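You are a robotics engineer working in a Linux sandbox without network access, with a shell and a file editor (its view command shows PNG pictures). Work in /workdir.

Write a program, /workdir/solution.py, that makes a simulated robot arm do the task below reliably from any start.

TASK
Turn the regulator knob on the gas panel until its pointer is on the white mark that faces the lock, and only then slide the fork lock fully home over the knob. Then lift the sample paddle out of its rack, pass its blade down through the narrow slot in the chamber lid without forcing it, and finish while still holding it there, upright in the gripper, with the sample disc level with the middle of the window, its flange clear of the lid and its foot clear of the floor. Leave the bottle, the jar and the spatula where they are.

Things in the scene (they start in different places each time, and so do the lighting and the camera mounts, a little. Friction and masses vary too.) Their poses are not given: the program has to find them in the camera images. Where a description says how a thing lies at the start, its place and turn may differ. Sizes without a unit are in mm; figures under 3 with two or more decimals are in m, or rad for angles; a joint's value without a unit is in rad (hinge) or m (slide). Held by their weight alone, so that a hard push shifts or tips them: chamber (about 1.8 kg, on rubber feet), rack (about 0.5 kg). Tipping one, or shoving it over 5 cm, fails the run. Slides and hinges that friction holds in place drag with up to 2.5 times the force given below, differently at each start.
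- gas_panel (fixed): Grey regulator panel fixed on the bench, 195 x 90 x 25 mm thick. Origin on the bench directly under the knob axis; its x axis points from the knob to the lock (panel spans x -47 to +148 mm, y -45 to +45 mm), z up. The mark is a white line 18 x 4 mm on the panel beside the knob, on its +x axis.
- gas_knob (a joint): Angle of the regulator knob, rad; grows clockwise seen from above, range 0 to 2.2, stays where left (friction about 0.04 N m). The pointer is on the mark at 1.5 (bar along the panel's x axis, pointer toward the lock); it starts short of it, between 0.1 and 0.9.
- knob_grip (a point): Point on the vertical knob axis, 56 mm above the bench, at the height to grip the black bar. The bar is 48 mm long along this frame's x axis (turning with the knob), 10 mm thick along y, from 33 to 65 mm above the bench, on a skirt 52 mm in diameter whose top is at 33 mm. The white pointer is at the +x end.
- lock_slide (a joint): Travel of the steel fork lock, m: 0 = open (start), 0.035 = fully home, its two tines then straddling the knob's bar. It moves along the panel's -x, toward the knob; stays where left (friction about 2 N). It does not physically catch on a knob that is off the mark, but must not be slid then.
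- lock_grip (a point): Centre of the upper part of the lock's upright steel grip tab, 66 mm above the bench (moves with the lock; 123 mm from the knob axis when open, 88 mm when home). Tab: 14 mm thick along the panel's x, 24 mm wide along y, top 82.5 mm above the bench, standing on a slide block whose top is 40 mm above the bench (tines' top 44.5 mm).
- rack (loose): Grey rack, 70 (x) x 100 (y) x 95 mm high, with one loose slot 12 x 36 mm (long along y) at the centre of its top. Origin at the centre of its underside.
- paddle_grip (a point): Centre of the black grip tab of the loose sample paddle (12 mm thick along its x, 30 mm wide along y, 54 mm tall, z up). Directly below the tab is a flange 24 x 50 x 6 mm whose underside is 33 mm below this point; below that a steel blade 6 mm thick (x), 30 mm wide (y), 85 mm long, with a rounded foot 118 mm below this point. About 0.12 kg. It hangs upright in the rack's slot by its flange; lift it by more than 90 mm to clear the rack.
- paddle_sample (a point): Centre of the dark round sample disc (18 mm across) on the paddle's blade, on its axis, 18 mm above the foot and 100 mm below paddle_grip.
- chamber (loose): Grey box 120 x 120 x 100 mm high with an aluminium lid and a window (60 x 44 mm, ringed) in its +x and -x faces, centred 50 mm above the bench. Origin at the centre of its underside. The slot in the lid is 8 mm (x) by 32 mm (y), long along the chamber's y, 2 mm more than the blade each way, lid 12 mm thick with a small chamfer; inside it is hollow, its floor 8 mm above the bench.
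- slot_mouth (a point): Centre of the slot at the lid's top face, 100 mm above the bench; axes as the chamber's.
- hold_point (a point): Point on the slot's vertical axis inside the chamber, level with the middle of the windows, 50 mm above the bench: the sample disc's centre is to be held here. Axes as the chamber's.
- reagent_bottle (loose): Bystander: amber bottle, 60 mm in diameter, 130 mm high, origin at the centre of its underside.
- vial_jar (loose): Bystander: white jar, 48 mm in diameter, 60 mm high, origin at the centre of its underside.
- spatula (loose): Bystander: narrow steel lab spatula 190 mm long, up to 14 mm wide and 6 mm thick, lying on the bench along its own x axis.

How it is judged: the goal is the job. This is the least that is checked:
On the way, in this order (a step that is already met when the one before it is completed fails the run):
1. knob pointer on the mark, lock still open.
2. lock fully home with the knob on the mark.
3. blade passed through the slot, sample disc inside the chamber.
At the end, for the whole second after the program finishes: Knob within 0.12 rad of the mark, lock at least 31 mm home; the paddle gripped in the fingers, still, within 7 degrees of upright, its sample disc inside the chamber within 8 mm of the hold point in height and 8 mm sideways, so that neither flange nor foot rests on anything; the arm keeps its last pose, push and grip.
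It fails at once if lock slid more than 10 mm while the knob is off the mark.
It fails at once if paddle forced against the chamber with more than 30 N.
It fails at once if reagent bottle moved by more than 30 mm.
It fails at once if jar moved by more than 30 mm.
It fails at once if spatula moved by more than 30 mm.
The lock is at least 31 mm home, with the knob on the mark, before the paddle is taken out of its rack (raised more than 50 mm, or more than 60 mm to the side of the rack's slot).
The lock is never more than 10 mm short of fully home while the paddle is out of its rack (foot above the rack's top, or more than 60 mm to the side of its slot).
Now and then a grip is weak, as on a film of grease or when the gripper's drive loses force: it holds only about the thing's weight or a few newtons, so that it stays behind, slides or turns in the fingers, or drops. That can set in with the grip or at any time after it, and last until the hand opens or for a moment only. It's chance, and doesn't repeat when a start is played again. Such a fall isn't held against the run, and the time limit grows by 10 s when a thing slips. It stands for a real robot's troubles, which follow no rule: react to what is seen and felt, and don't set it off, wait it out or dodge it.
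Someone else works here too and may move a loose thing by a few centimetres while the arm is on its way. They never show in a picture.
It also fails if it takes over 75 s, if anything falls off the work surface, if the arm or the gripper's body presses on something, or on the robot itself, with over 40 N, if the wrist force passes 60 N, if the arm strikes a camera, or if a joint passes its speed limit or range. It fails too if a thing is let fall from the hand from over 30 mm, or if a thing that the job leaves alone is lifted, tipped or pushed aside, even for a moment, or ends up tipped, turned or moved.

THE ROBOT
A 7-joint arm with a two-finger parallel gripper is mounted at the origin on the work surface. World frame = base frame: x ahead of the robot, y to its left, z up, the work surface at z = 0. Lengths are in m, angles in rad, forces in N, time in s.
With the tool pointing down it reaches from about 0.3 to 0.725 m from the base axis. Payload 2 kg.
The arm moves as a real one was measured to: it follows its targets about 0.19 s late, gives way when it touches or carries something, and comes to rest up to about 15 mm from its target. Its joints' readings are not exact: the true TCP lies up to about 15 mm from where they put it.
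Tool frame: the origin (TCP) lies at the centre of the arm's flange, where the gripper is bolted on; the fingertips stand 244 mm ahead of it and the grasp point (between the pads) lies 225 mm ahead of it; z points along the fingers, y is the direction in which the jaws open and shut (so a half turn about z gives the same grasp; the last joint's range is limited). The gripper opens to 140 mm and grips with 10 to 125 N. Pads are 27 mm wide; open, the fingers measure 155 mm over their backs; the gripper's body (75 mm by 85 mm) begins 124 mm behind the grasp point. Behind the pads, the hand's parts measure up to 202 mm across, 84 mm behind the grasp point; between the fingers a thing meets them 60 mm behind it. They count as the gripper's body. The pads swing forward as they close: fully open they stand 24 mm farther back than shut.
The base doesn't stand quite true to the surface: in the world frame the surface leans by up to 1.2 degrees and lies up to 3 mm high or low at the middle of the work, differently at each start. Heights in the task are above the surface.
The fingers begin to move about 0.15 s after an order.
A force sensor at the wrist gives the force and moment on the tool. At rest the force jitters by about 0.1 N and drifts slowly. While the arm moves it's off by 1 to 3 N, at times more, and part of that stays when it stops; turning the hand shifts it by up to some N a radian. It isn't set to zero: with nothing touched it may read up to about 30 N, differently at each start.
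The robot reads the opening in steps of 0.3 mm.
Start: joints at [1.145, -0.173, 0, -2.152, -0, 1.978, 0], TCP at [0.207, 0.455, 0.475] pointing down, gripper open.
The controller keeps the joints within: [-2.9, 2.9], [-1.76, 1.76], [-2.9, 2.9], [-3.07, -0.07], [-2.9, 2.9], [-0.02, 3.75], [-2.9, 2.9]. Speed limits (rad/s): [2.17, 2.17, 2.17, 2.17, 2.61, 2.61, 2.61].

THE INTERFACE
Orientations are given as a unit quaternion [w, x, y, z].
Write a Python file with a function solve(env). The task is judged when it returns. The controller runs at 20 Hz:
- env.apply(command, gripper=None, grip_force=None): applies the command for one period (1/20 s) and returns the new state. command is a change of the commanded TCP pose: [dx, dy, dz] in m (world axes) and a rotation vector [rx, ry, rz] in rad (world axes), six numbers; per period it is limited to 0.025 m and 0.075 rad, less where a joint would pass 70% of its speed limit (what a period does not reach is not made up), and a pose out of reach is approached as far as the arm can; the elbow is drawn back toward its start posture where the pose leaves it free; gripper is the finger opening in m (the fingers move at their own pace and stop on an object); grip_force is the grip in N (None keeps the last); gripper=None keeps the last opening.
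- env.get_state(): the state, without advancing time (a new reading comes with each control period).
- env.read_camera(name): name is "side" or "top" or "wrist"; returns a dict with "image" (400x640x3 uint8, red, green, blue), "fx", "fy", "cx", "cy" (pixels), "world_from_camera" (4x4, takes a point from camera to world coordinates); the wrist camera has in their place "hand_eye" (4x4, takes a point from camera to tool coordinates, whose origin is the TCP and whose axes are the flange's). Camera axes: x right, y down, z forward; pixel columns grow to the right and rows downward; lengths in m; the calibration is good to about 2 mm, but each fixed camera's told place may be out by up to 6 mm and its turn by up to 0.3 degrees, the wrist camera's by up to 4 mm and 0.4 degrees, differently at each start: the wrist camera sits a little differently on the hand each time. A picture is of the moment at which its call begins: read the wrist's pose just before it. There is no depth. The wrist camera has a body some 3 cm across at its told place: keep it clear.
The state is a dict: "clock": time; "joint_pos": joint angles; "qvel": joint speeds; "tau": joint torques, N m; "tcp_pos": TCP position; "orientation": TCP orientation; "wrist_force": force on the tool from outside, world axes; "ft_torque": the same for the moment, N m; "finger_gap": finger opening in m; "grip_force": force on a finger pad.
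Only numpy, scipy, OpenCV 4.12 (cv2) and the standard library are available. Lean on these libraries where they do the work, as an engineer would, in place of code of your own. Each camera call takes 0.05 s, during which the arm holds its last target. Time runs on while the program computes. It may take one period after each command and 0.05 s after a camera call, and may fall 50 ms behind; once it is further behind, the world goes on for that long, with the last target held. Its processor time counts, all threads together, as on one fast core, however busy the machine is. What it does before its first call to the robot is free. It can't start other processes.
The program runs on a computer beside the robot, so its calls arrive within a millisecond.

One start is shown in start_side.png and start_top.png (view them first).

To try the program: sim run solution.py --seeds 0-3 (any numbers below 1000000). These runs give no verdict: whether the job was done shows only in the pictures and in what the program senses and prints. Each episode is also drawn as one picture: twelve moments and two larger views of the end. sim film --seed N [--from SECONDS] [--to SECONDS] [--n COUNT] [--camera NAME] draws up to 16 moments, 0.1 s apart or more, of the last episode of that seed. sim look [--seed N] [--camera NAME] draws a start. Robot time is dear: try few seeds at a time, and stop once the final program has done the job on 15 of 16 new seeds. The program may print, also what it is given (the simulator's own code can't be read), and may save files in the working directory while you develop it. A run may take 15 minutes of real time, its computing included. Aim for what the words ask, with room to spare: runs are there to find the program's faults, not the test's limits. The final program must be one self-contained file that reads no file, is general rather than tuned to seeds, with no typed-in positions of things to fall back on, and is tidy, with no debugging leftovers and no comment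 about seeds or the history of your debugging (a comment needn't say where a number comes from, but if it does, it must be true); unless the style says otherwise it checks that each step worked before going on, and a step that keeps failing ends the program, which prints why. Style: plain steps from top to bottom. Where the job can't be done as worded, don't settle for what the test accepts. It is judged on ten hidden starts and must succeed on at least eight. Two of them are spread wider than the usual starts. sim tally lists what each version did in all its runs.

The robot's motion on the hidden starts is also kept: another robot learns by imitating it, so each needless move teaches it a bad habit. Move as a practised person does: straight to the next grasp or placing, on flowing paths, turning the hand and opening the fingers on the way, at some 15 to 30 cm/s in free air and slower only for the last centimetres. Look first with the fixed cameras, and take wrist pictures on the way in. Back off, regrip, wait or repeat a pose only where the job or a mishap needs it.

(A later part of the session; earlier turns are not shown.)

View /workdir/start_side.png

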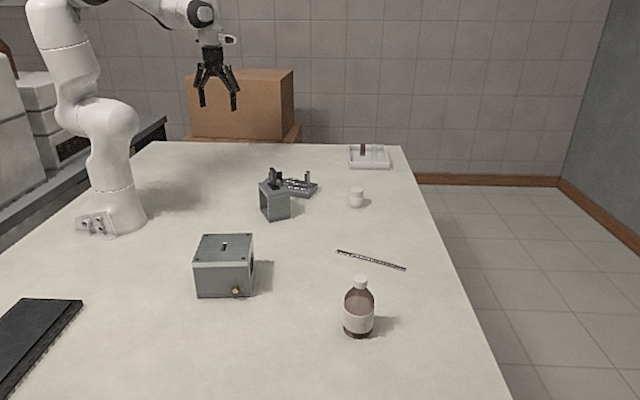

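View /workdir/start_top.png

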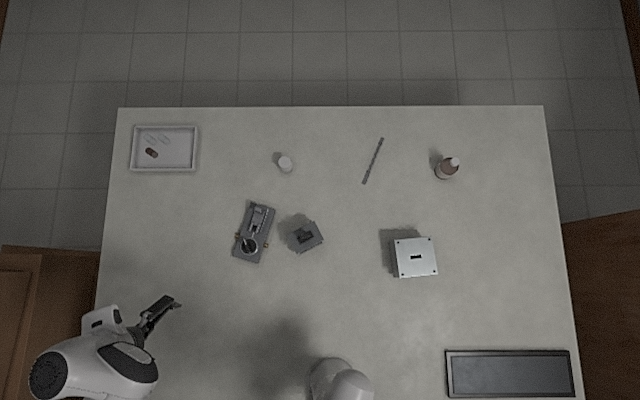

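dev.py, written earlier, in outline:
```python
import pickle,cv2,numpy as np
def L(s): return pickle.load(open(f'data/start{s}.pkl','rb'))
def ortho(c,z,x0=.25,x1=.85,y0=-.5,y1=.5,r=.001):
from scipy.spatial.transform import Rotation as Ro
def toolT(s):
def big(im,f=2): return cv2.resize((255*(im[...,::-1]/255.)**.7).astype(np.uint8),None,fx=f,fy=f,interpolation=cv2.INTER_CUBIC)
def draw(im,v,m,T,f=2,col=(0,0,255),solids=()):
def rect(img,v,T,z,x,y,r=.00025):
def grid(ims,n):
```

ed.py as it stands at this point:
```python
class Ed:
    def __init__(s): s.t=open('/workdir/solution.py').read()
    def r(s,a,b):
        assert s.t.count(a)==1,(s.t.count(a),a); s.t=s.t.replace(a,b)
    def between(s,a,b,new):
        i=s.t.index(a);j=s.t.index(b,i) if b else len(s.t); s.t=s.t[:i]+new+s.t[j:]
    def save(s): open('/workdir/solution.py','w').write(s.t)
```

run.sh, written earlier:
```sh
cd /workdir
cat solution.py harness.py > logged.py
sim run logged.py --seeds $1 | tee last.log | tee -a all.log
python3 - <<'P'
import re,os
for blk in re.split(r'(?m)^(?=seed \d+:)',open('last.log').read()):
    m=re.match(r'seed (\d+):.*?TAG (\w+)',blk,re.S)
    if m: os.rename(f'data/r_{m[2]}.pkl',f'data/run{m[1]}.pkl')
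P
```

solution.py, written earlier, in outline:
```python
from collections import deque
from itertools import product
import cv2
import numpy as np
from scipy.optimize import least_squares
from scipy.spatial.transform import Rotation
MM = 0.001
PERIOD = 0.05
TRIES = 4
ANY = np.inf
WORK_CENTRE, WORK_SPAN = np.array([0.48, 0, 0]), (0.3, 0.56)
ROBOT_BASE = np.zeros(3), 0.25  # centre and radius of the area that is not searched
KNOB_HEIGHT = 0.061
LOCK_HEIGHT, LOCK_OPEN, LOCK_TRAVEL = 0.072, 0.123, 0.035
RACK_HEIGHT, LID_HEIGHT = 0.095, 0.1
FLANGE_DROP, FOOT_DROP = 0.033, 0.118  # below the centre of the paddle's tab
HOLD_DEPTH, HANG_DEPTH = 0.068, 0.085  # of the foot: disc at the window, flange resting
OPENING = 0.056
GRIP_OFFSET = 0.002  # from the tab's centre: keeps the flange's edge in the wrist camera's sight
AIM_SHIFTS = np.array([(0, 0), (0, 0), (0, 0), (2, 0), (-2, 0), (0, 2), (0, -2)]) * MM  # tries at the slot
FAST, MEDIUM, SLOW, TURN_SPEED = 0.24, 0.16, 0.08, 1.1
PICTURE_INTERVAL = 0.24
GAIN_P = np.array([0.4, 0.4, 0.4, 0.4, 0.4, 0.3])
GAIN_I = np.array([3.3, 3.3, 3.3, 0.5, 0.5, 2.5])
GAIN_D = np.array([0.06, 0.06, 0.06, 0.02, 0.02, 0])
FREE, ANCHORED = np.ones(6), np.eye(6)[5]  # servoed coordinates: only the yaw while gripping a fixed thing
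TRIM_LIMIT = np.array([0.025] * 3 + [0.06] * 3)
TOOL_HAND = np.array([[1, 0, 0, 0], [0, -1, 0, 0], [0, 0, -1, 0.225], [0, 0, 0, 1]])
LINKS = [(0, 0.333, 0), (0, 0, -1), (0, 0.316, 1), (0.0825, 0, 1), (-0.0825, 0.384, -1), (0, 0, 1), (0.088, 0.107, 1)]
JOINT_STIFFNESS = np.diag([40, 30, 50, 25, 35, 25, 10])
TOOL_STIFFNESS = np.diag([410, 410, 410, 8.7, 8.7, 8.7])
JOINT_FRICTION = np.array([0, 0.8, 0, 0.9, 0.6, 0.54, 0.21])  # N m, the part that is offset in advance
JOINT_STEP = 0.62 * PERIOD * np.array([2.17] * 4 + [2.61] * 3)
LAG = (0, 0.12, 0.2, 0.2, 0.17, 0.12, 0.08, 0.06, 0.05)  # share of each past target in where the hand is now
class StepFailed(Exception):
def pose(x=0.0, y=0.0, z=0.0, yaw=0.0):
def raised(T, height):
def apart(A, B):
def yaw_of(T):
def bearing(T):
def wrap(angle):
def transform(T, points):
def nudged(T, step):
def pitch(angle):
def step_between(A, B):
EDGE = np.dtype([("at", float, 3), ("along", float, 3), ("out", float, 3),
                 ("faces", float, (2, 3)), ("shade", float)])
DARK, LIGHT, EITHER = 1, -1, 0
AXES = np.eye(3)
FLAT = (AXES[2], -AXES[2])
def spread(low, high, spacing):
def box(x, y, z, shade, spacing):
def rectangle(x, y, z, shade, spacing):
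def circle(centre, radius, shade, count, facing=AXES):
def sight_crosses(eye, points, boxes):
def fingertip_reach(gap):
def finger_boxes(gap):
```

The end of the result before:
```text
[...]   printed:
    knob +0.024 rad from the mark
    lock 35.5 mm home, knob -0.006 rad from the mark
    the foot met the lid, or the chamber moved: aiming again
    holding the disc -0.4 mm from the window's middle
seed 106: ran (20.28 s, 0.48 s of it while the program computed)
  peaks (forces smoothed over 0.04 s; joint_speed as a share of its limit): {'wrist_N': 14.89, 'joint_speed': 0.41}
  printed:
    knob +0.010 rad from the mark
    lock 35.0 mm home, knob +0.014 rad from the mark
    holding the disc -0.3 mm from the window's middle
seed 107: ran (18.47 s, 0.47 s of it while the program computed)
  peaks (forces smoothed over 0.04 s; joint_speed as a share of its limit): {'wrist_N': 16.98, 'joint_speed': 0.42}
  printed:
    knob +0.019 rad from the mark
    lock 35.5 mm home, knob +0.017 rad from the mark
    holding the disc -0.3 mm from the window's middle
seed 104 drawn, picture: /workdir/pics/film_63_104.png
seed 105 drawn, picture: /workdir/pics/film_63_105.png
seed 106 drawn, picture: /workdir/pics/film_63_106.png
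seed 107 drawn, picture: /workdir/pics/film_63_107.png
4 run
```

```bash
cd /workdir && sim run solution.py --seeds 108-111 | grep -v printed | sed 's/(forces smoothed.*limit)//'; cat > ends.py <<'P'
import cv2,glob,sys,os,numpy as np
from dev import grid
O=[]
for s in sys.argv[1:]:
    im=cv2.imread(max(glob.glob(f'pics/film_*_{s}.png'),key=os.path.getmtime))[675:]
    im=cv2.resize((255*(im/255.)**.75).astype(np.uint8),None,fx=.8,fy=.8,interpolation=cv2.INTER_AREA);cv2.putText(im,s,(5,45),0,1,(0,0,255),2);O.append(im)
cv2.imwrite('a.png',grid(O,2))
P
python3 ends.py $(seq 104 111)
```

View /workdir/a.png

```text
seed 108: ran (18.62 s, 0.47 s of it while the program computed)
  peaks : {'wrist_N': 11.11, 'joint_speed': 0.42}; upsets: ['chamber was moved 27 mm at 11.4 s']
    knob -0.007 rad from the mark
    lock 36.0 mm home, knob +0.009 rad from the mark
    holding the disc -0.2 mm from the window's middle
seed 109: ran (19.64 s, 0.49 s of it while the program computed)
  peaks : {'wrist_N': 15.84, 'joint_speed': 0.42}
    knob +0.023 rad from the mark
    lock 35.5 mm home, knob -0.000 rad from the mark
    holding the disc -0.2 mm from the window's middle
seed 110: ran (20.71 s, 0.46 s of it while the program computed)
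  peaks : {'wrist_N': 16.18, 'joint_speed': 0.41}
    knob +0.003 rad from the mark
    lock 36.0 mm home, knob +0.009 rad from the mark
    holding the disc +0.0 mm from the window's middle
seed 111: ran (21.8 s, 0.45 s of it while the program computed)
  peaks : {'wrist_N': 16.8, 'joint_speed': 0.42}
    knob +0.020 rad from the mark
    lock 35.0 mm home, knob +0.012 rad from the mark
    holding the disc -0.4 mm from the window's middle
seed 108 drawn, picture: /workdir/pics/film_67_108.png
seed 109 drawn, picture: /workdir/pics/film_67_109.png
seed 110 drawn, picture: /workdir/pics/film_67_110.png
seed 111 drawn, picture: /workdir/pics/film_67_111.png
4 run
```

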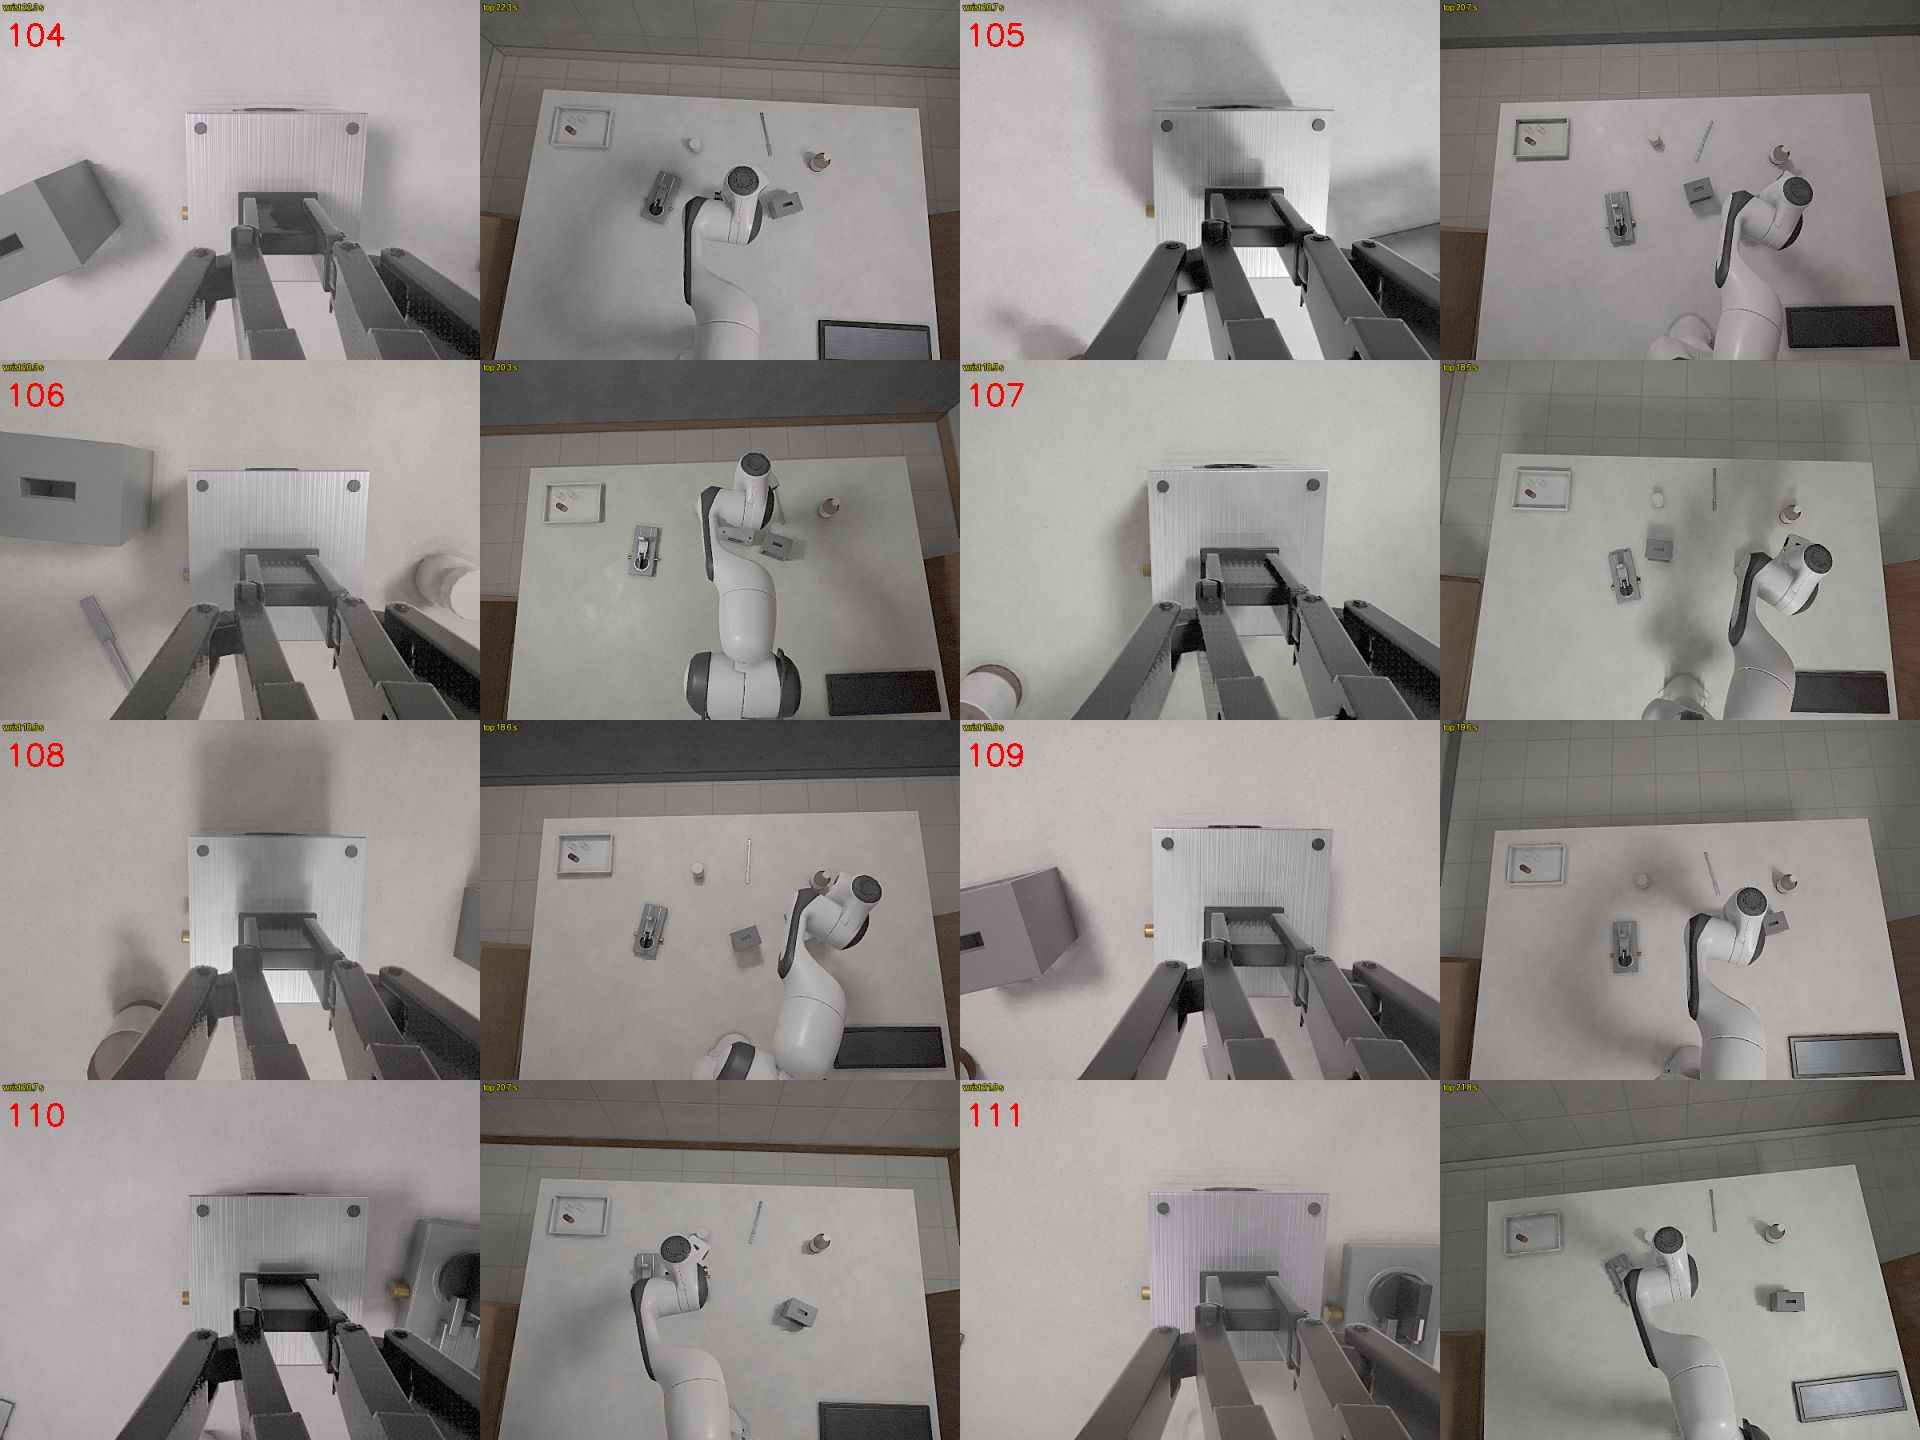

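```bash
cd /workdir && sim run solution.py --seeds 112-115 | grep -v -e printed -e drawn | sed 's/(forces smoothed.*limit)//'
```

```text
seed 112: ran (20.5 s, 0.45 s of it while the program computed)
  peaks : {'wrist_N': 16.52, 'joint_speed': 0.41}
    knob +0.020 rad from the mark
    lock 35.5 mm home, knob +0.026 rad from the mark
    holding the disc -0.4 mm from the window's middle
seed 113: ran (18.82 s, 0.47 s of it while the program computed)
  peaks : {'wrist_N': 15.48, 'joint_speed': 0.41}
    knob +0.004 rad from the mark
    lock 35.5 mm home, knob +0.003 rad from the mark
    holding the disc -0.3 mm from the window's middle
seed 114: ran (19.5 s, 0.45 s of it while the program computed)
  peaks : {'wrist_N': 16.08, 'joint_speed': 0.42}
    knob +0.023 rad from the mark
    lock 35.0 mm home, knob +0.008 rad from the mark
    holding the disc -0.0 mm from the window's middle
seed 115: ran (7.3 s, 0.45 s of it while the program computed)
  peaks : {'wrist_N': 4.04, 'joint_speed': 0.41}
    stopped: the wrist camera does not find the knob's pointer
4 run
```

```bash
cd /workdir && cp $(ls -t pics/film_*_115.png | head -1) a.png
```

View /workdir/a.png

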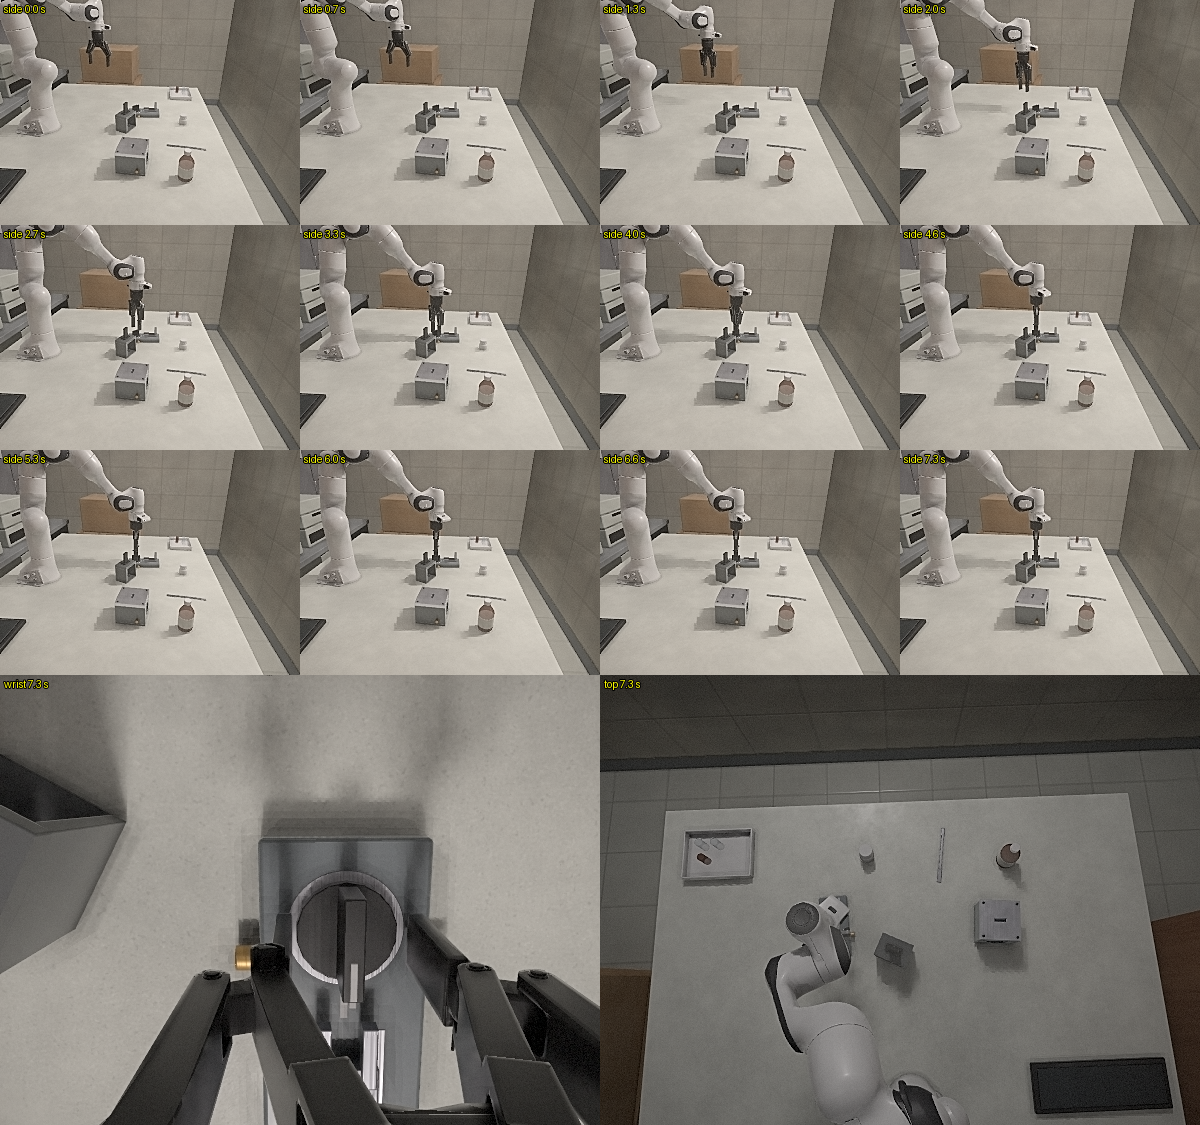

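```bash
cd /workdir && bash run.sh 115 | grep -v -e drawn -e TAG -e printed | sed 's/(forces smoothed.*limit)//'; cat > pv.py <<'P'
from dev import *
from solution import *
import sys
r=RUN(sys.argv[1]);O=[]
for i,nm,ok,T in r['ev']:
    if 'panel' not in nm: continue
    n,st,shot=r['pics'][i];tool=toolT(st);v=View(shot,tool@r['he'],tool,st['finger_gap'])
    p=Panel.__new__(Panel);p.T=T;a=p.find_pointer(v);k=v.fit(POINTER,T@pose(yaw=a),(0.002, 0.002, 0, 0, 0, 0.2))
    print('%.2f'%st['clock'],ok,(transform(T,np.array([0,0,.03]))*1e3).round(1),(T[:2,2]*1e3).round(),'%.3f sup %.2f n %d a %.2f psup %.2f n %d'%(yaw_of(T),v.support(PANEL,T),len(v.outline(PANEL,T)),a,v.support(POINTER,k),len(v.outline(POINTER,k))))
    im=big(shot['image']);draw(im,v,PANEL,T);draw(im,v,POINTER,k,col=(0,255,0));O.append(im[200:800,420:1020])
cv2.imwrite('a.png',grid([O[int(j)] for j in sys.argv[2:]],3))
P
python3 pv.py 115 4 7 9 11 12 13
```

View /workdir/a.png

```text
seed 115: ran (21.26 s, 0.41 s of it while the program computed)
  peaks : {'wrist_N': 15.66, 'joint_speed': 0.41}
    knob +0.024 rad from the mark
    lock 35.0 mm home, knob +0.004 rad from the mark
    holding the disc -0.2 mm from the window's middle
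    done at 17.2
    drift [ 0.9  1.2 -0.5  6.9 -4.1  0.1]
    flange was 15.8 above lid
    trk 0.0 0.0 held d68 trk-0.0 m0 [ -1.9   0.    0.8  -0.3 -21.7   1.4]
1 run
0.51 False [468.5 209.6  30. ] [0. 0.] 0.075 sup 0.35 n 33 a -0.70 psup 0.00 n 0
0.76 False [468.5 209.6  30. ] [0. 0.] 0.075 sup 0.31 n 35 a -0.70 psup 0.00 n 0
1.01 True [488.3 211.7  23.7] [-1.  0.] 0.160 sup 0.65 n 49 a -0.70 psup 0.00 n 0
1.26 True [487.8 211.3  24.7] [-1.  1.] 0.159 sup 0.53 n 104 a 0.44 psup 0.95 n 30
1.51 True [483.7 212.7  33.5] [-3.  2.] 0.061 sup 0.74 n 117 a 0.68 psup 0.93 n 30
1.76 True [482.9 212.3  33.6] [-3.  2.] 0.059 sup 0.79 n 123 a 0.68 psup 0.94 n 30
2.01 True [482.6 211.7  32.5] [-3.  2.] 0.060 sup 0.85 n 111 a 0.68 psup 0.95 n 30
2.26 True [482.1 210.9  31.7] [-2.  1.] 0.062 sup 0.89 n 93 a 0.74 psup 0.98 n 17
2.51 True [481.6 210.7  30. ] [-1.  1.] 0.063 sup 0.83 n 88 a 0.74 psup 0.94 n 30
2.76 True [481.2 211.2  29.3] [-2.  2.] 0.064 sup 0.86 n 91 a 0.74 psup 0.97 n 30
3.01 True [480.7 211.7  29.3] [-1.  2.] 0.065 sup 0.83 n 82 a 0.74 psup 0.99 n 27
5.21 True [480.4 211.3  30.1] [1. 2.] 0.065 sup 0.84 n 67 a 0.08 psup 0.98 n 19
5.51 True [480.5 211.2  30. ] [1. 2.] 0.065 sup 0.81 n 77 a 0.02 psup 0.95 n 30
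5.76 True [480.6 210.6  29.6] [-1.  2.] 0.066 sup 0.84 n 95 a 0.08 psup 0.98 n 30
6.01 True [480.6 210.1  29.4] [-2.  3.] 0.065 sup 0.88 n 105 a 0.02 psup 0.98 n 30
6.26 True [480.3 209.7  28.7] [-3.  2.] 0.065 sup 0.91 n 84 a 0.08 psup 0.99 n 30
8.46 True [480.4 210.5  29. ] [-2.  3.] 0.064 sup 0.79 n 96 a 0.02 psup 0.99 n 30
```

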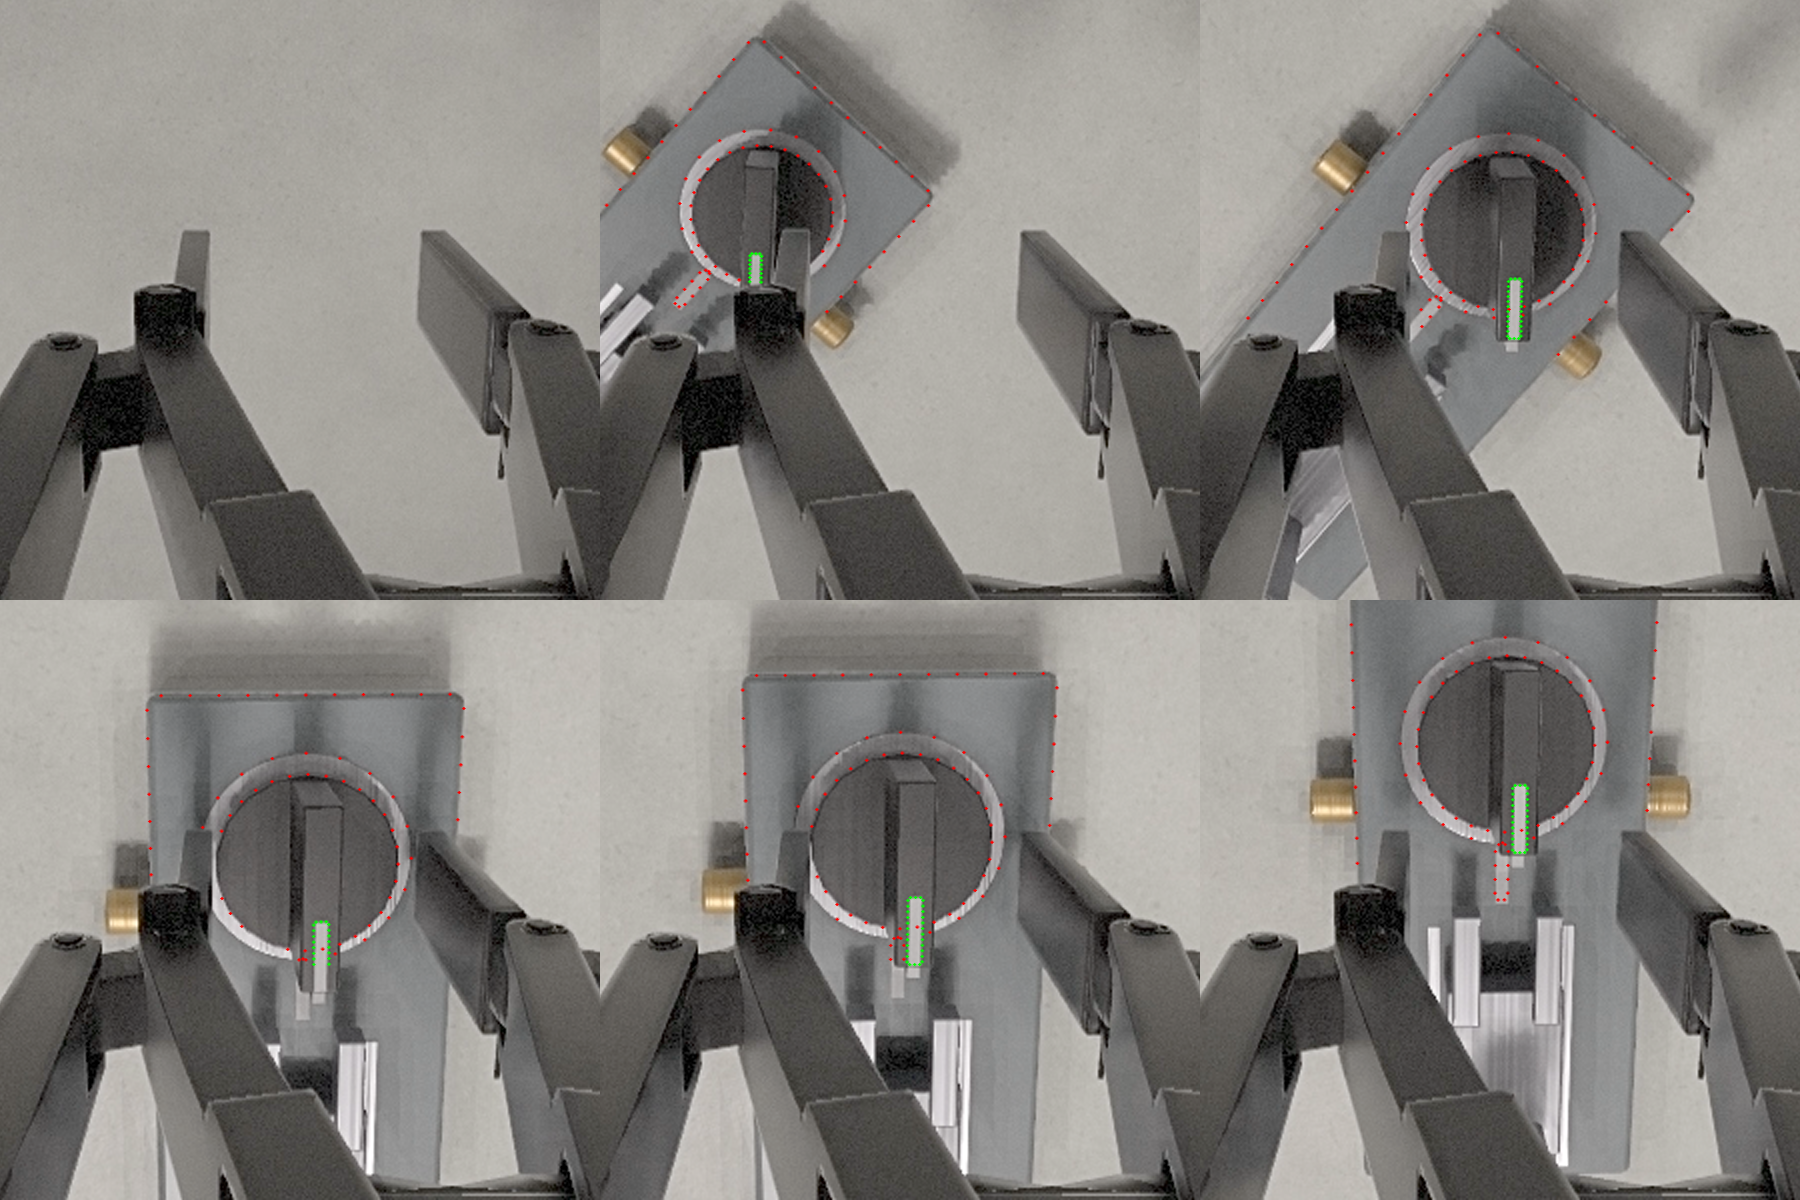

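```bash
cd /workdir && cat > mk.py <<'P'
from dev import *
from solution import *
import sys
O=[]
for sd in sys.argv[1:]:
    r=RUN(sd);ev=[e for e in r['ev'] if 'panel' in e[1]];t=[r['pics'][e[0]][1]['clock'] for e in ev]
    i,nm,ok,T=ev[np.argmax(np.diff(t)>.9)+1]
    n,st,shot=r['pics'][i];tool=toolT(st);v=View(shot,tool@r['he'],tool,st['finger_gap'])
    p=Panel.__new__(Panel);p.T=T;a=p.find_pointer(v);k=v.fit(POINTER,T@pose(yaw=a),(0.002, 0.002, 0, 0, 0, 0.2))
    print(sd,round(st['finger_gap']*1e3),len(v.outline(POINTER,k)),len(v.outline(PANEL,T)),len(PANEL),(r['he'][:3,3]*1e3).round(),(np.linalg.inv(T)@tool@TOOL_HAND)[:3,3]*1e3)
    im=big(shot['image'])
    for j,sp in enumerate(finger_boxes(st['finger_gap']*1e3)):
        c=v.project(tool,np.array(list(product(*sp)))*MM);cv2.polylines(im,[cv2.convexHull(np.rint(c*2).astype(np.int32))],True,[(0,0,255),(0,255,0),(255,0,0),(0,255,255)][j%4])
    O.append(im[350:800,420:1020])
cv2.imwrite('a.png',grid(O[:6],3))
P
python3 mk.py 115 102 3 12 13 14 15 16 17 18 19 20 11 10 9 8 2 7 6
```

View /workdir/a.png

```text
115 55 19 67 134 [-70.  25.  14.] [-0.0157  0.8477 58.7199]
102 55 19 72 134 [-70.  25.  15.] [-0.9716  0.013  60.3361]
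3 55 25 75 134 [-72.  25.  20.] [ 0.9131  0.9195 59.0195]
12 54 25 77 134 [-71.  24.  21.] [-1.101   0.0086 63.0912]
13 55 23 72 134 [-72.  27.  20.] [-0.3972  0.4276 58.7886]
14 50 26 64 134 [-73.  26.  19.] [-1.1027  0.1259 61.5533]
15 55 23 73 134 [-72.  21.  21.] [-0.7202 -0.1775 58.4315]
16 55 27 77 134 [-74.  24.  20.] [ 0.7615  0.2714 58.3136]
17 55 23 73 134 [-70.  24.  21.] [-0.1581  0.366  59.8657]
18 54 30 80 134 [-74.  25.  21.] [-1.0779 -1.407  63.7564]
19 55 23 71 134 [-73.  23.  18.] [-1.5197 -0.4416 58.9827]
20 55 25 71 134 [-72.  25.  20.] [-0.6868  1.2924 60.0366]
11 55 30 78 134 [-75.  26.  17.] [-0.4288 -0.4111 60.7303]
10 55 25 75 134 [-74.  22.  16.] [-0.2111  0.8345 60.0906]
9 55 23 70 134 [-72.  26.  19.] [-0.0311  0.7771 59.3704]
8 55 27 78 134 [-73.  24.  19.] [ 0.8767 -0.0564 60.105 ]
2 55 25 76 134 [-75.  26.  18.] [-0.4343  0.255  58.7712]
7 55 25 76 134 [-72.  24.  20.] [ 0.5716 -0.6209 59.7747]
6 55 23 69 134 [-72.  26.  21.] [-0.4715  1.7036 57.5054]
```

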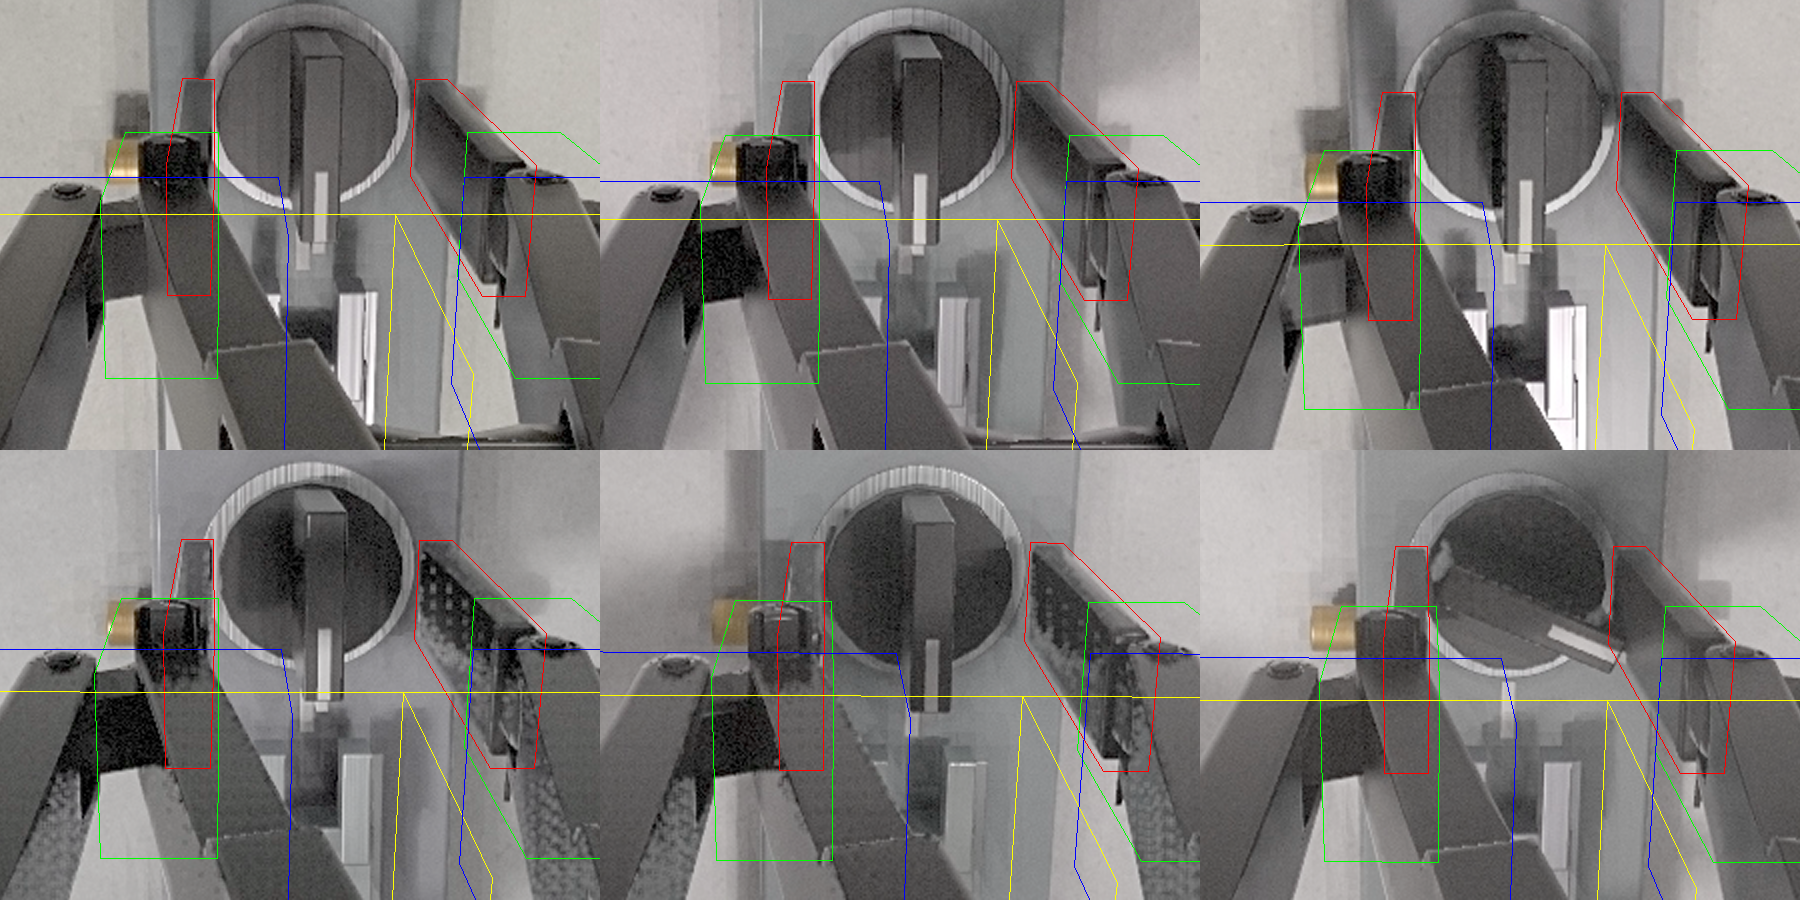

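```bash
cd /workdir && cp solution.py v63.py && python3 - <<'P'
from ed import Ed
e=Ed()
e.r('''            ((-19, 19), (half - 12, half + 50), (tip - 115, tip - 92)),
            ((-21, 21), (0, half + 60), (90, tip - 112))]''','''            ((-19, 19), (half - 12, half + 60), (90, tip - 92)),
            ((-21, 21), (0, half + 60), (90, 105))]''')
e.save()
P
cat > lk.py <<'P'
from dev import *
import solution as A, v63 as B, sys
for sd in sys.argv[1:]:
    r=RUN(sd);ev=[e for e in r['ev'] if 'panel' in e[1]];out=[]
    for M in (B,A):
        ks=[]
        for i,nm,ok,T in ev[-6:]:
            n,st,shot=r['pics'][i];tool=toolT(st);v=M.View(shot,tool@r['he'],tool,st['finger_gap'])
            p=M.Panel.__new__(M.Panel);p.T=T;p.model=M.PANEL;p.centre=M.PANEL['at'].mean(0);p.seen=True;p.leeway=0;p.knob=9;p.look(v);ks.append(p.knob)
        d=p.read_lock(v);ds=np.arange(-3,40,.5)*1e-3;s=np.array([v.support(M.LOCK,p.T@M.pose(x=-x),level=.15) for x in ds])
        out.append('%s lock %.1f (%.2f vs %.2f) sup %.2f'%(np.round(ks,2),d*1e3,s.max(),s[ds<.033].max(),v.support(M.PANEL,p.T)))
    print(sd,' | '.join(out))
P
export OMP_NUM_THREADS=1 OPENBLAS_NUM_THREADS=1; S="115 102 3 12 13 14 15 16 17 18 19 20 11 10 9 8 2 7 6"; python3 mk.py $S | cut -d' ' -f1-4 | tr '\n' ';'; echo; python3 lk.py $S; python3 rep.py $S;  python3 rep2.py solution $S | grep '^('
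```

View /workdir/a.png

```text
115 55 30 80;102 55 30 83;3 55 30 85;12 54 30 87;13 55 30 79;14 50 26 67;15 55 30 84;16 55 30 87;17 55 30 84;18 54 30 88;19 55 30 82;20 55 30 80;11 55 30 88;10 55 30 85;9 55 30 77;8 55 30 87;2 55 30 86;7 55 30 85;6 55 30 76;
115 [0.02 0.01 0.01 0.01 0.01 0.  ] lock 35.0 (0.43 vs 0.33) sup 0.79 | [0.   0.   0.01 0.01 0.01 0.  ] lock 35.0 (0.42 vs 0.32) sup 0.80
102 [-0.   -0.   -0.   -0.01 -0.01 -0.01] lock 35.5 (0.45 vs 0.34) sup 0.73 | [-0.   -0.    0.   -0.01 -0.01 -0.01] lock 35.5 (0.45 vs 0.34) sup 0.68
3 [ 0.02  0.01  0.01 -0.01 -0.01 -0.01] lock 35.5 (0.42 vs 0.29) sup 0.69 | [ 0.01  0.01  0.01 -0.01 -0.01 -0.  ] lock 36.0 (0.41 vs 0.27) sup 0.70
12 [0.02 0.01 0.01 0.01 0.   0.  ] lock 35.5 (0.38 vs 0.29) sup 0.66 | [0.01 0.01 0.01 0.01 0.   0.  ] lock 35.5 (0.38 vs 0.30) sup 0.63
13 [0.   0.   0.01 0.01 0.01 0.  ] lock 35.0 (0.41 vs 0.35) sup 0.73 | [0.01 0.01 0.01 0.01 0.01 0.01] lock 34.5 (0.42 vs 0.35) sup 0.72
14 [0.02 0.01 0.01 0.01 0.02 0.01] lock 35.0 (0.44 vs 0.35) sup 0.67 | [0.02 0.01 0.01 0.02 0.02 0.01] lock 35.5 (0.45 vs 0.35) sup 0.67
15 [-0.    0.   -0.01 -0.01 -0.02 -0.  ] lock 35.5 (0.48 vs 0.36) sup 0.77 | [-0.01  0.   -0.01 -0.01 -0.02 -0.  ] lock 36.0 (0.47 vs 0.35) sup 0.77
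16 [0.04 0.04 0.04 0.04 0.04 0.04] lock 35.5 (0.51 vs 0.39) sup 0.71 | [0.04 0.04 0.04 0.04 0.04 0.04] lock 35.5 (0.51 vs 0.39) sup 0.72
17 [-0.01  0.    0.    0.   -0.   -0.01] lock 35.0 (0.42 vs 0.33) sup 0.75 | [-0.01 -0.    0.   -0.   -0.   -0.01] lock 35.0 (0.42 vs 0.33) sup 0.70
18 [0.01 0.02 0.01 0.   0.   0.  ] lock 36.0 (0.48 vs 0.30) sup 0.65 | [ 0.01  0.01  0.01 -0.    0.    0.  ] lock 36.5 (0.47 vs 0.31) sup 0.65
19 [0.   0.   0.01 0.   0.01 0.01] lock 35.5 (0.47 vs 0.38) sup 0.73 | [-0.    0.    0.01  0.    0.01  0.01] lock 35.5 (0.47 vs 0.38) sup 0.70
20 [0.02 0.02 0.02 0.03 0.02 0.03] lock 35.0 (0.33 vs 0.21) sup 0.71 | [0.02 0.02 0.02 0.03 0.02 0.02] lock 35.0 (0.34 vs 0.23) sup 0.68
11 [ 0.01  0.01  0.01  0.    0.   -0.  ] lock 35.5 (0.40 vs 0.29) sup 0.72 | [ 0.01  0.    0.01  0.    0.   -0.  ] lock 36.0 (0.41 vs 0.29) sup 0.71
10 [0.   0.   0.01 0.   0.01 0.01] lock 35.5 (0.35 vs 0.26) sup 0.72 | [0.   0.   0.01 0.   0.01 0.01] lock 35.5 (0.34 vs 0.26) sup 0.74
9 [0.02 0.01 0.02 0.01 0.02 0.01] lock 34.0 (0.37 vs 0.32) sup 0.71 | [0.02 0.02 0.02 0.01 0.02 0.01] lock 34.5 (0.38 vs 0.31) sup 0.70
8 [ 0.01  0.01  0.    0.01 -0.    0.  ] lock 35.0 (0.43 vs 0.32) sup 0.70 | [ 0.    0.01  0.    0.01 -0.   -0.  ] lock 35.5 (0.44 vs 0.31) sup 0.72
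2 [-0.01 -0.01 -0.02  0.01 -0.    0.  ] lock 35.0 (0.41 vs 0.31) sup 0.67 | [-0.01 -0.01 -0.02  0.01 -0.   -0.  ] lock 35.5 (0.40 vs 0.29) sup 0.65
7 [-0.01 -0.01  0.    0.    0.01  0.01] lock 36.0 (0.35 vs 0.23) sup 0.69 | [-0.01 -0.    0.    0.    0.01  0.01] lock 36.0 (0.34 vs 0.22) sup 0.67
6 [0.01 0.01 0.01 0.01 0.01 0.01] lock 35.5 (0.45 vs 0.32) sup 0.77 | [0.01 0.01 0.01 0.01 0.01 0.01] lock 35.5 (0.45 vs 0.33) sup 0.77
 115 panel  -1.0 rack   3.5 chamber   5.6 [1 1 1 1 1 1 1 1 1 1 1 1 1 1] 33 ms
 102 panel  -1.1 rack   1.0 chamber  -1.4 [1 1 1 1 1 1 1 1 1 1 1 1 1 1] 35 ms
   3 panel  -2.1 rack  -1.1 chamber  -1.6 [1 1 1 1 1 1 1 1 1 1 1 1 1 1] 35 ms
  12 panel  -4.9 rack   7.2 chamber   6.5 [1 1 1 1 1 1 1 1 1 1 1 1 1 1] 35 ms
  13 panel   2.1 rack   5.3 chamber   3.2 [1 1 1 1 1 1 1 1 1 1 1 1 1 1] 33 ms
  14 panel  -2.2 rack   4.2 chamber   3.0 [1 1 1 1 1 1 1 1 1 1 1 1 1 1] 35 ms
  15 panel   0.1 rack  -3.8 chamber   1.7 [1 1 2 1 1 1 1 1 1 1 1 1 1 1] 34 ms
  16 panel  -0.7 rack   7.1 chamber   9.4 [1 1 1 1 1 1 1 1 1 1 1 1 1 1] 34 ms
  17 panel   3.9 rack  -0.0 chamber   2.9 [1 1 1 1 1 1 1 1 1 1 1 1 1 1] 32 ms
  18 panel   2.1 rack   3.3 chamber   3.9 [1 1 1 1 1 1 1 1 1 1 1 1 1 1] 33 ms
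  19 panel   2.0 rack   0.6 chamber   3.2 [1 1 1 1 1 1 1 1 1 1 2 1 1 2] 33 ms
  20 panel  -5.3 rack   7.1 chamber  -4.0 [2 2 2 2 2 2 2 2 2 2 2 1 2 2] 34 ms
  11 panel  -6.3 rack   1.9 chamber  -1.5 [1 1 1 1 1 1 2 1 1 1 1 1 1 1] 33 ms
  10 panel   6.3 rack   6.6 chamber   4.7 [1 1 1 1 1 1 1 1 2 2 1 1 1 2] 34 ms
   9 panel  -2.5 rack  10.8 chamber   6.6 [1 1 1 1 1 1 1 1 1 1 1 1 1 1] 33 ms
   8 panel   1.3 rack   5.9 chamber   3.6 [1 1 1 2 1 2 1 2 2 2 2 2 2 2] 33 ms
   2 panel   2.7 rack   3.0 chamber   0.4 [1 1 1 1 1 1 1 1 1 1 1 1 1 1] 30 ms
   7 panel   7.0 rack   3.5 chamber   1.1 [2 1 1 1 2 2 2 1 2 2 1 2 1 1] 31 ms
   6 panel   4.2 rack   7.2 chamber   6.1 [1 1 1 1 1 1 1 1 1 1 1 1 1 1] 32 ms
multiprocessing.pool.RemoteTraceback: 
"""
Traceback (most recent call last):
  File "/workdir/rep2.py", line 19, in one
    h=th[nm];o=Thing.look(h,v);tm.append(time.process_time()-t)
      ~~^^^^
KeyError: 'held 0.1 [-0.1 -0.4 -1.2 -0.6  0.4  3.6]'
"""

The above exception was the direct cause of the following exception:

Traceback (most recent call last):
  File "/workdir/rep2.py", line 25, in <module>
    for s in Pool(4).map(one,sys.argv[2:]): print(s)
             ~~~~~~~~~~~^^^^^^^^^^^^^^^^^^
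KeyError: 'held 0.1 [-0.1 -0.4 -1.2 -0.6  0.4  3.6]'
```

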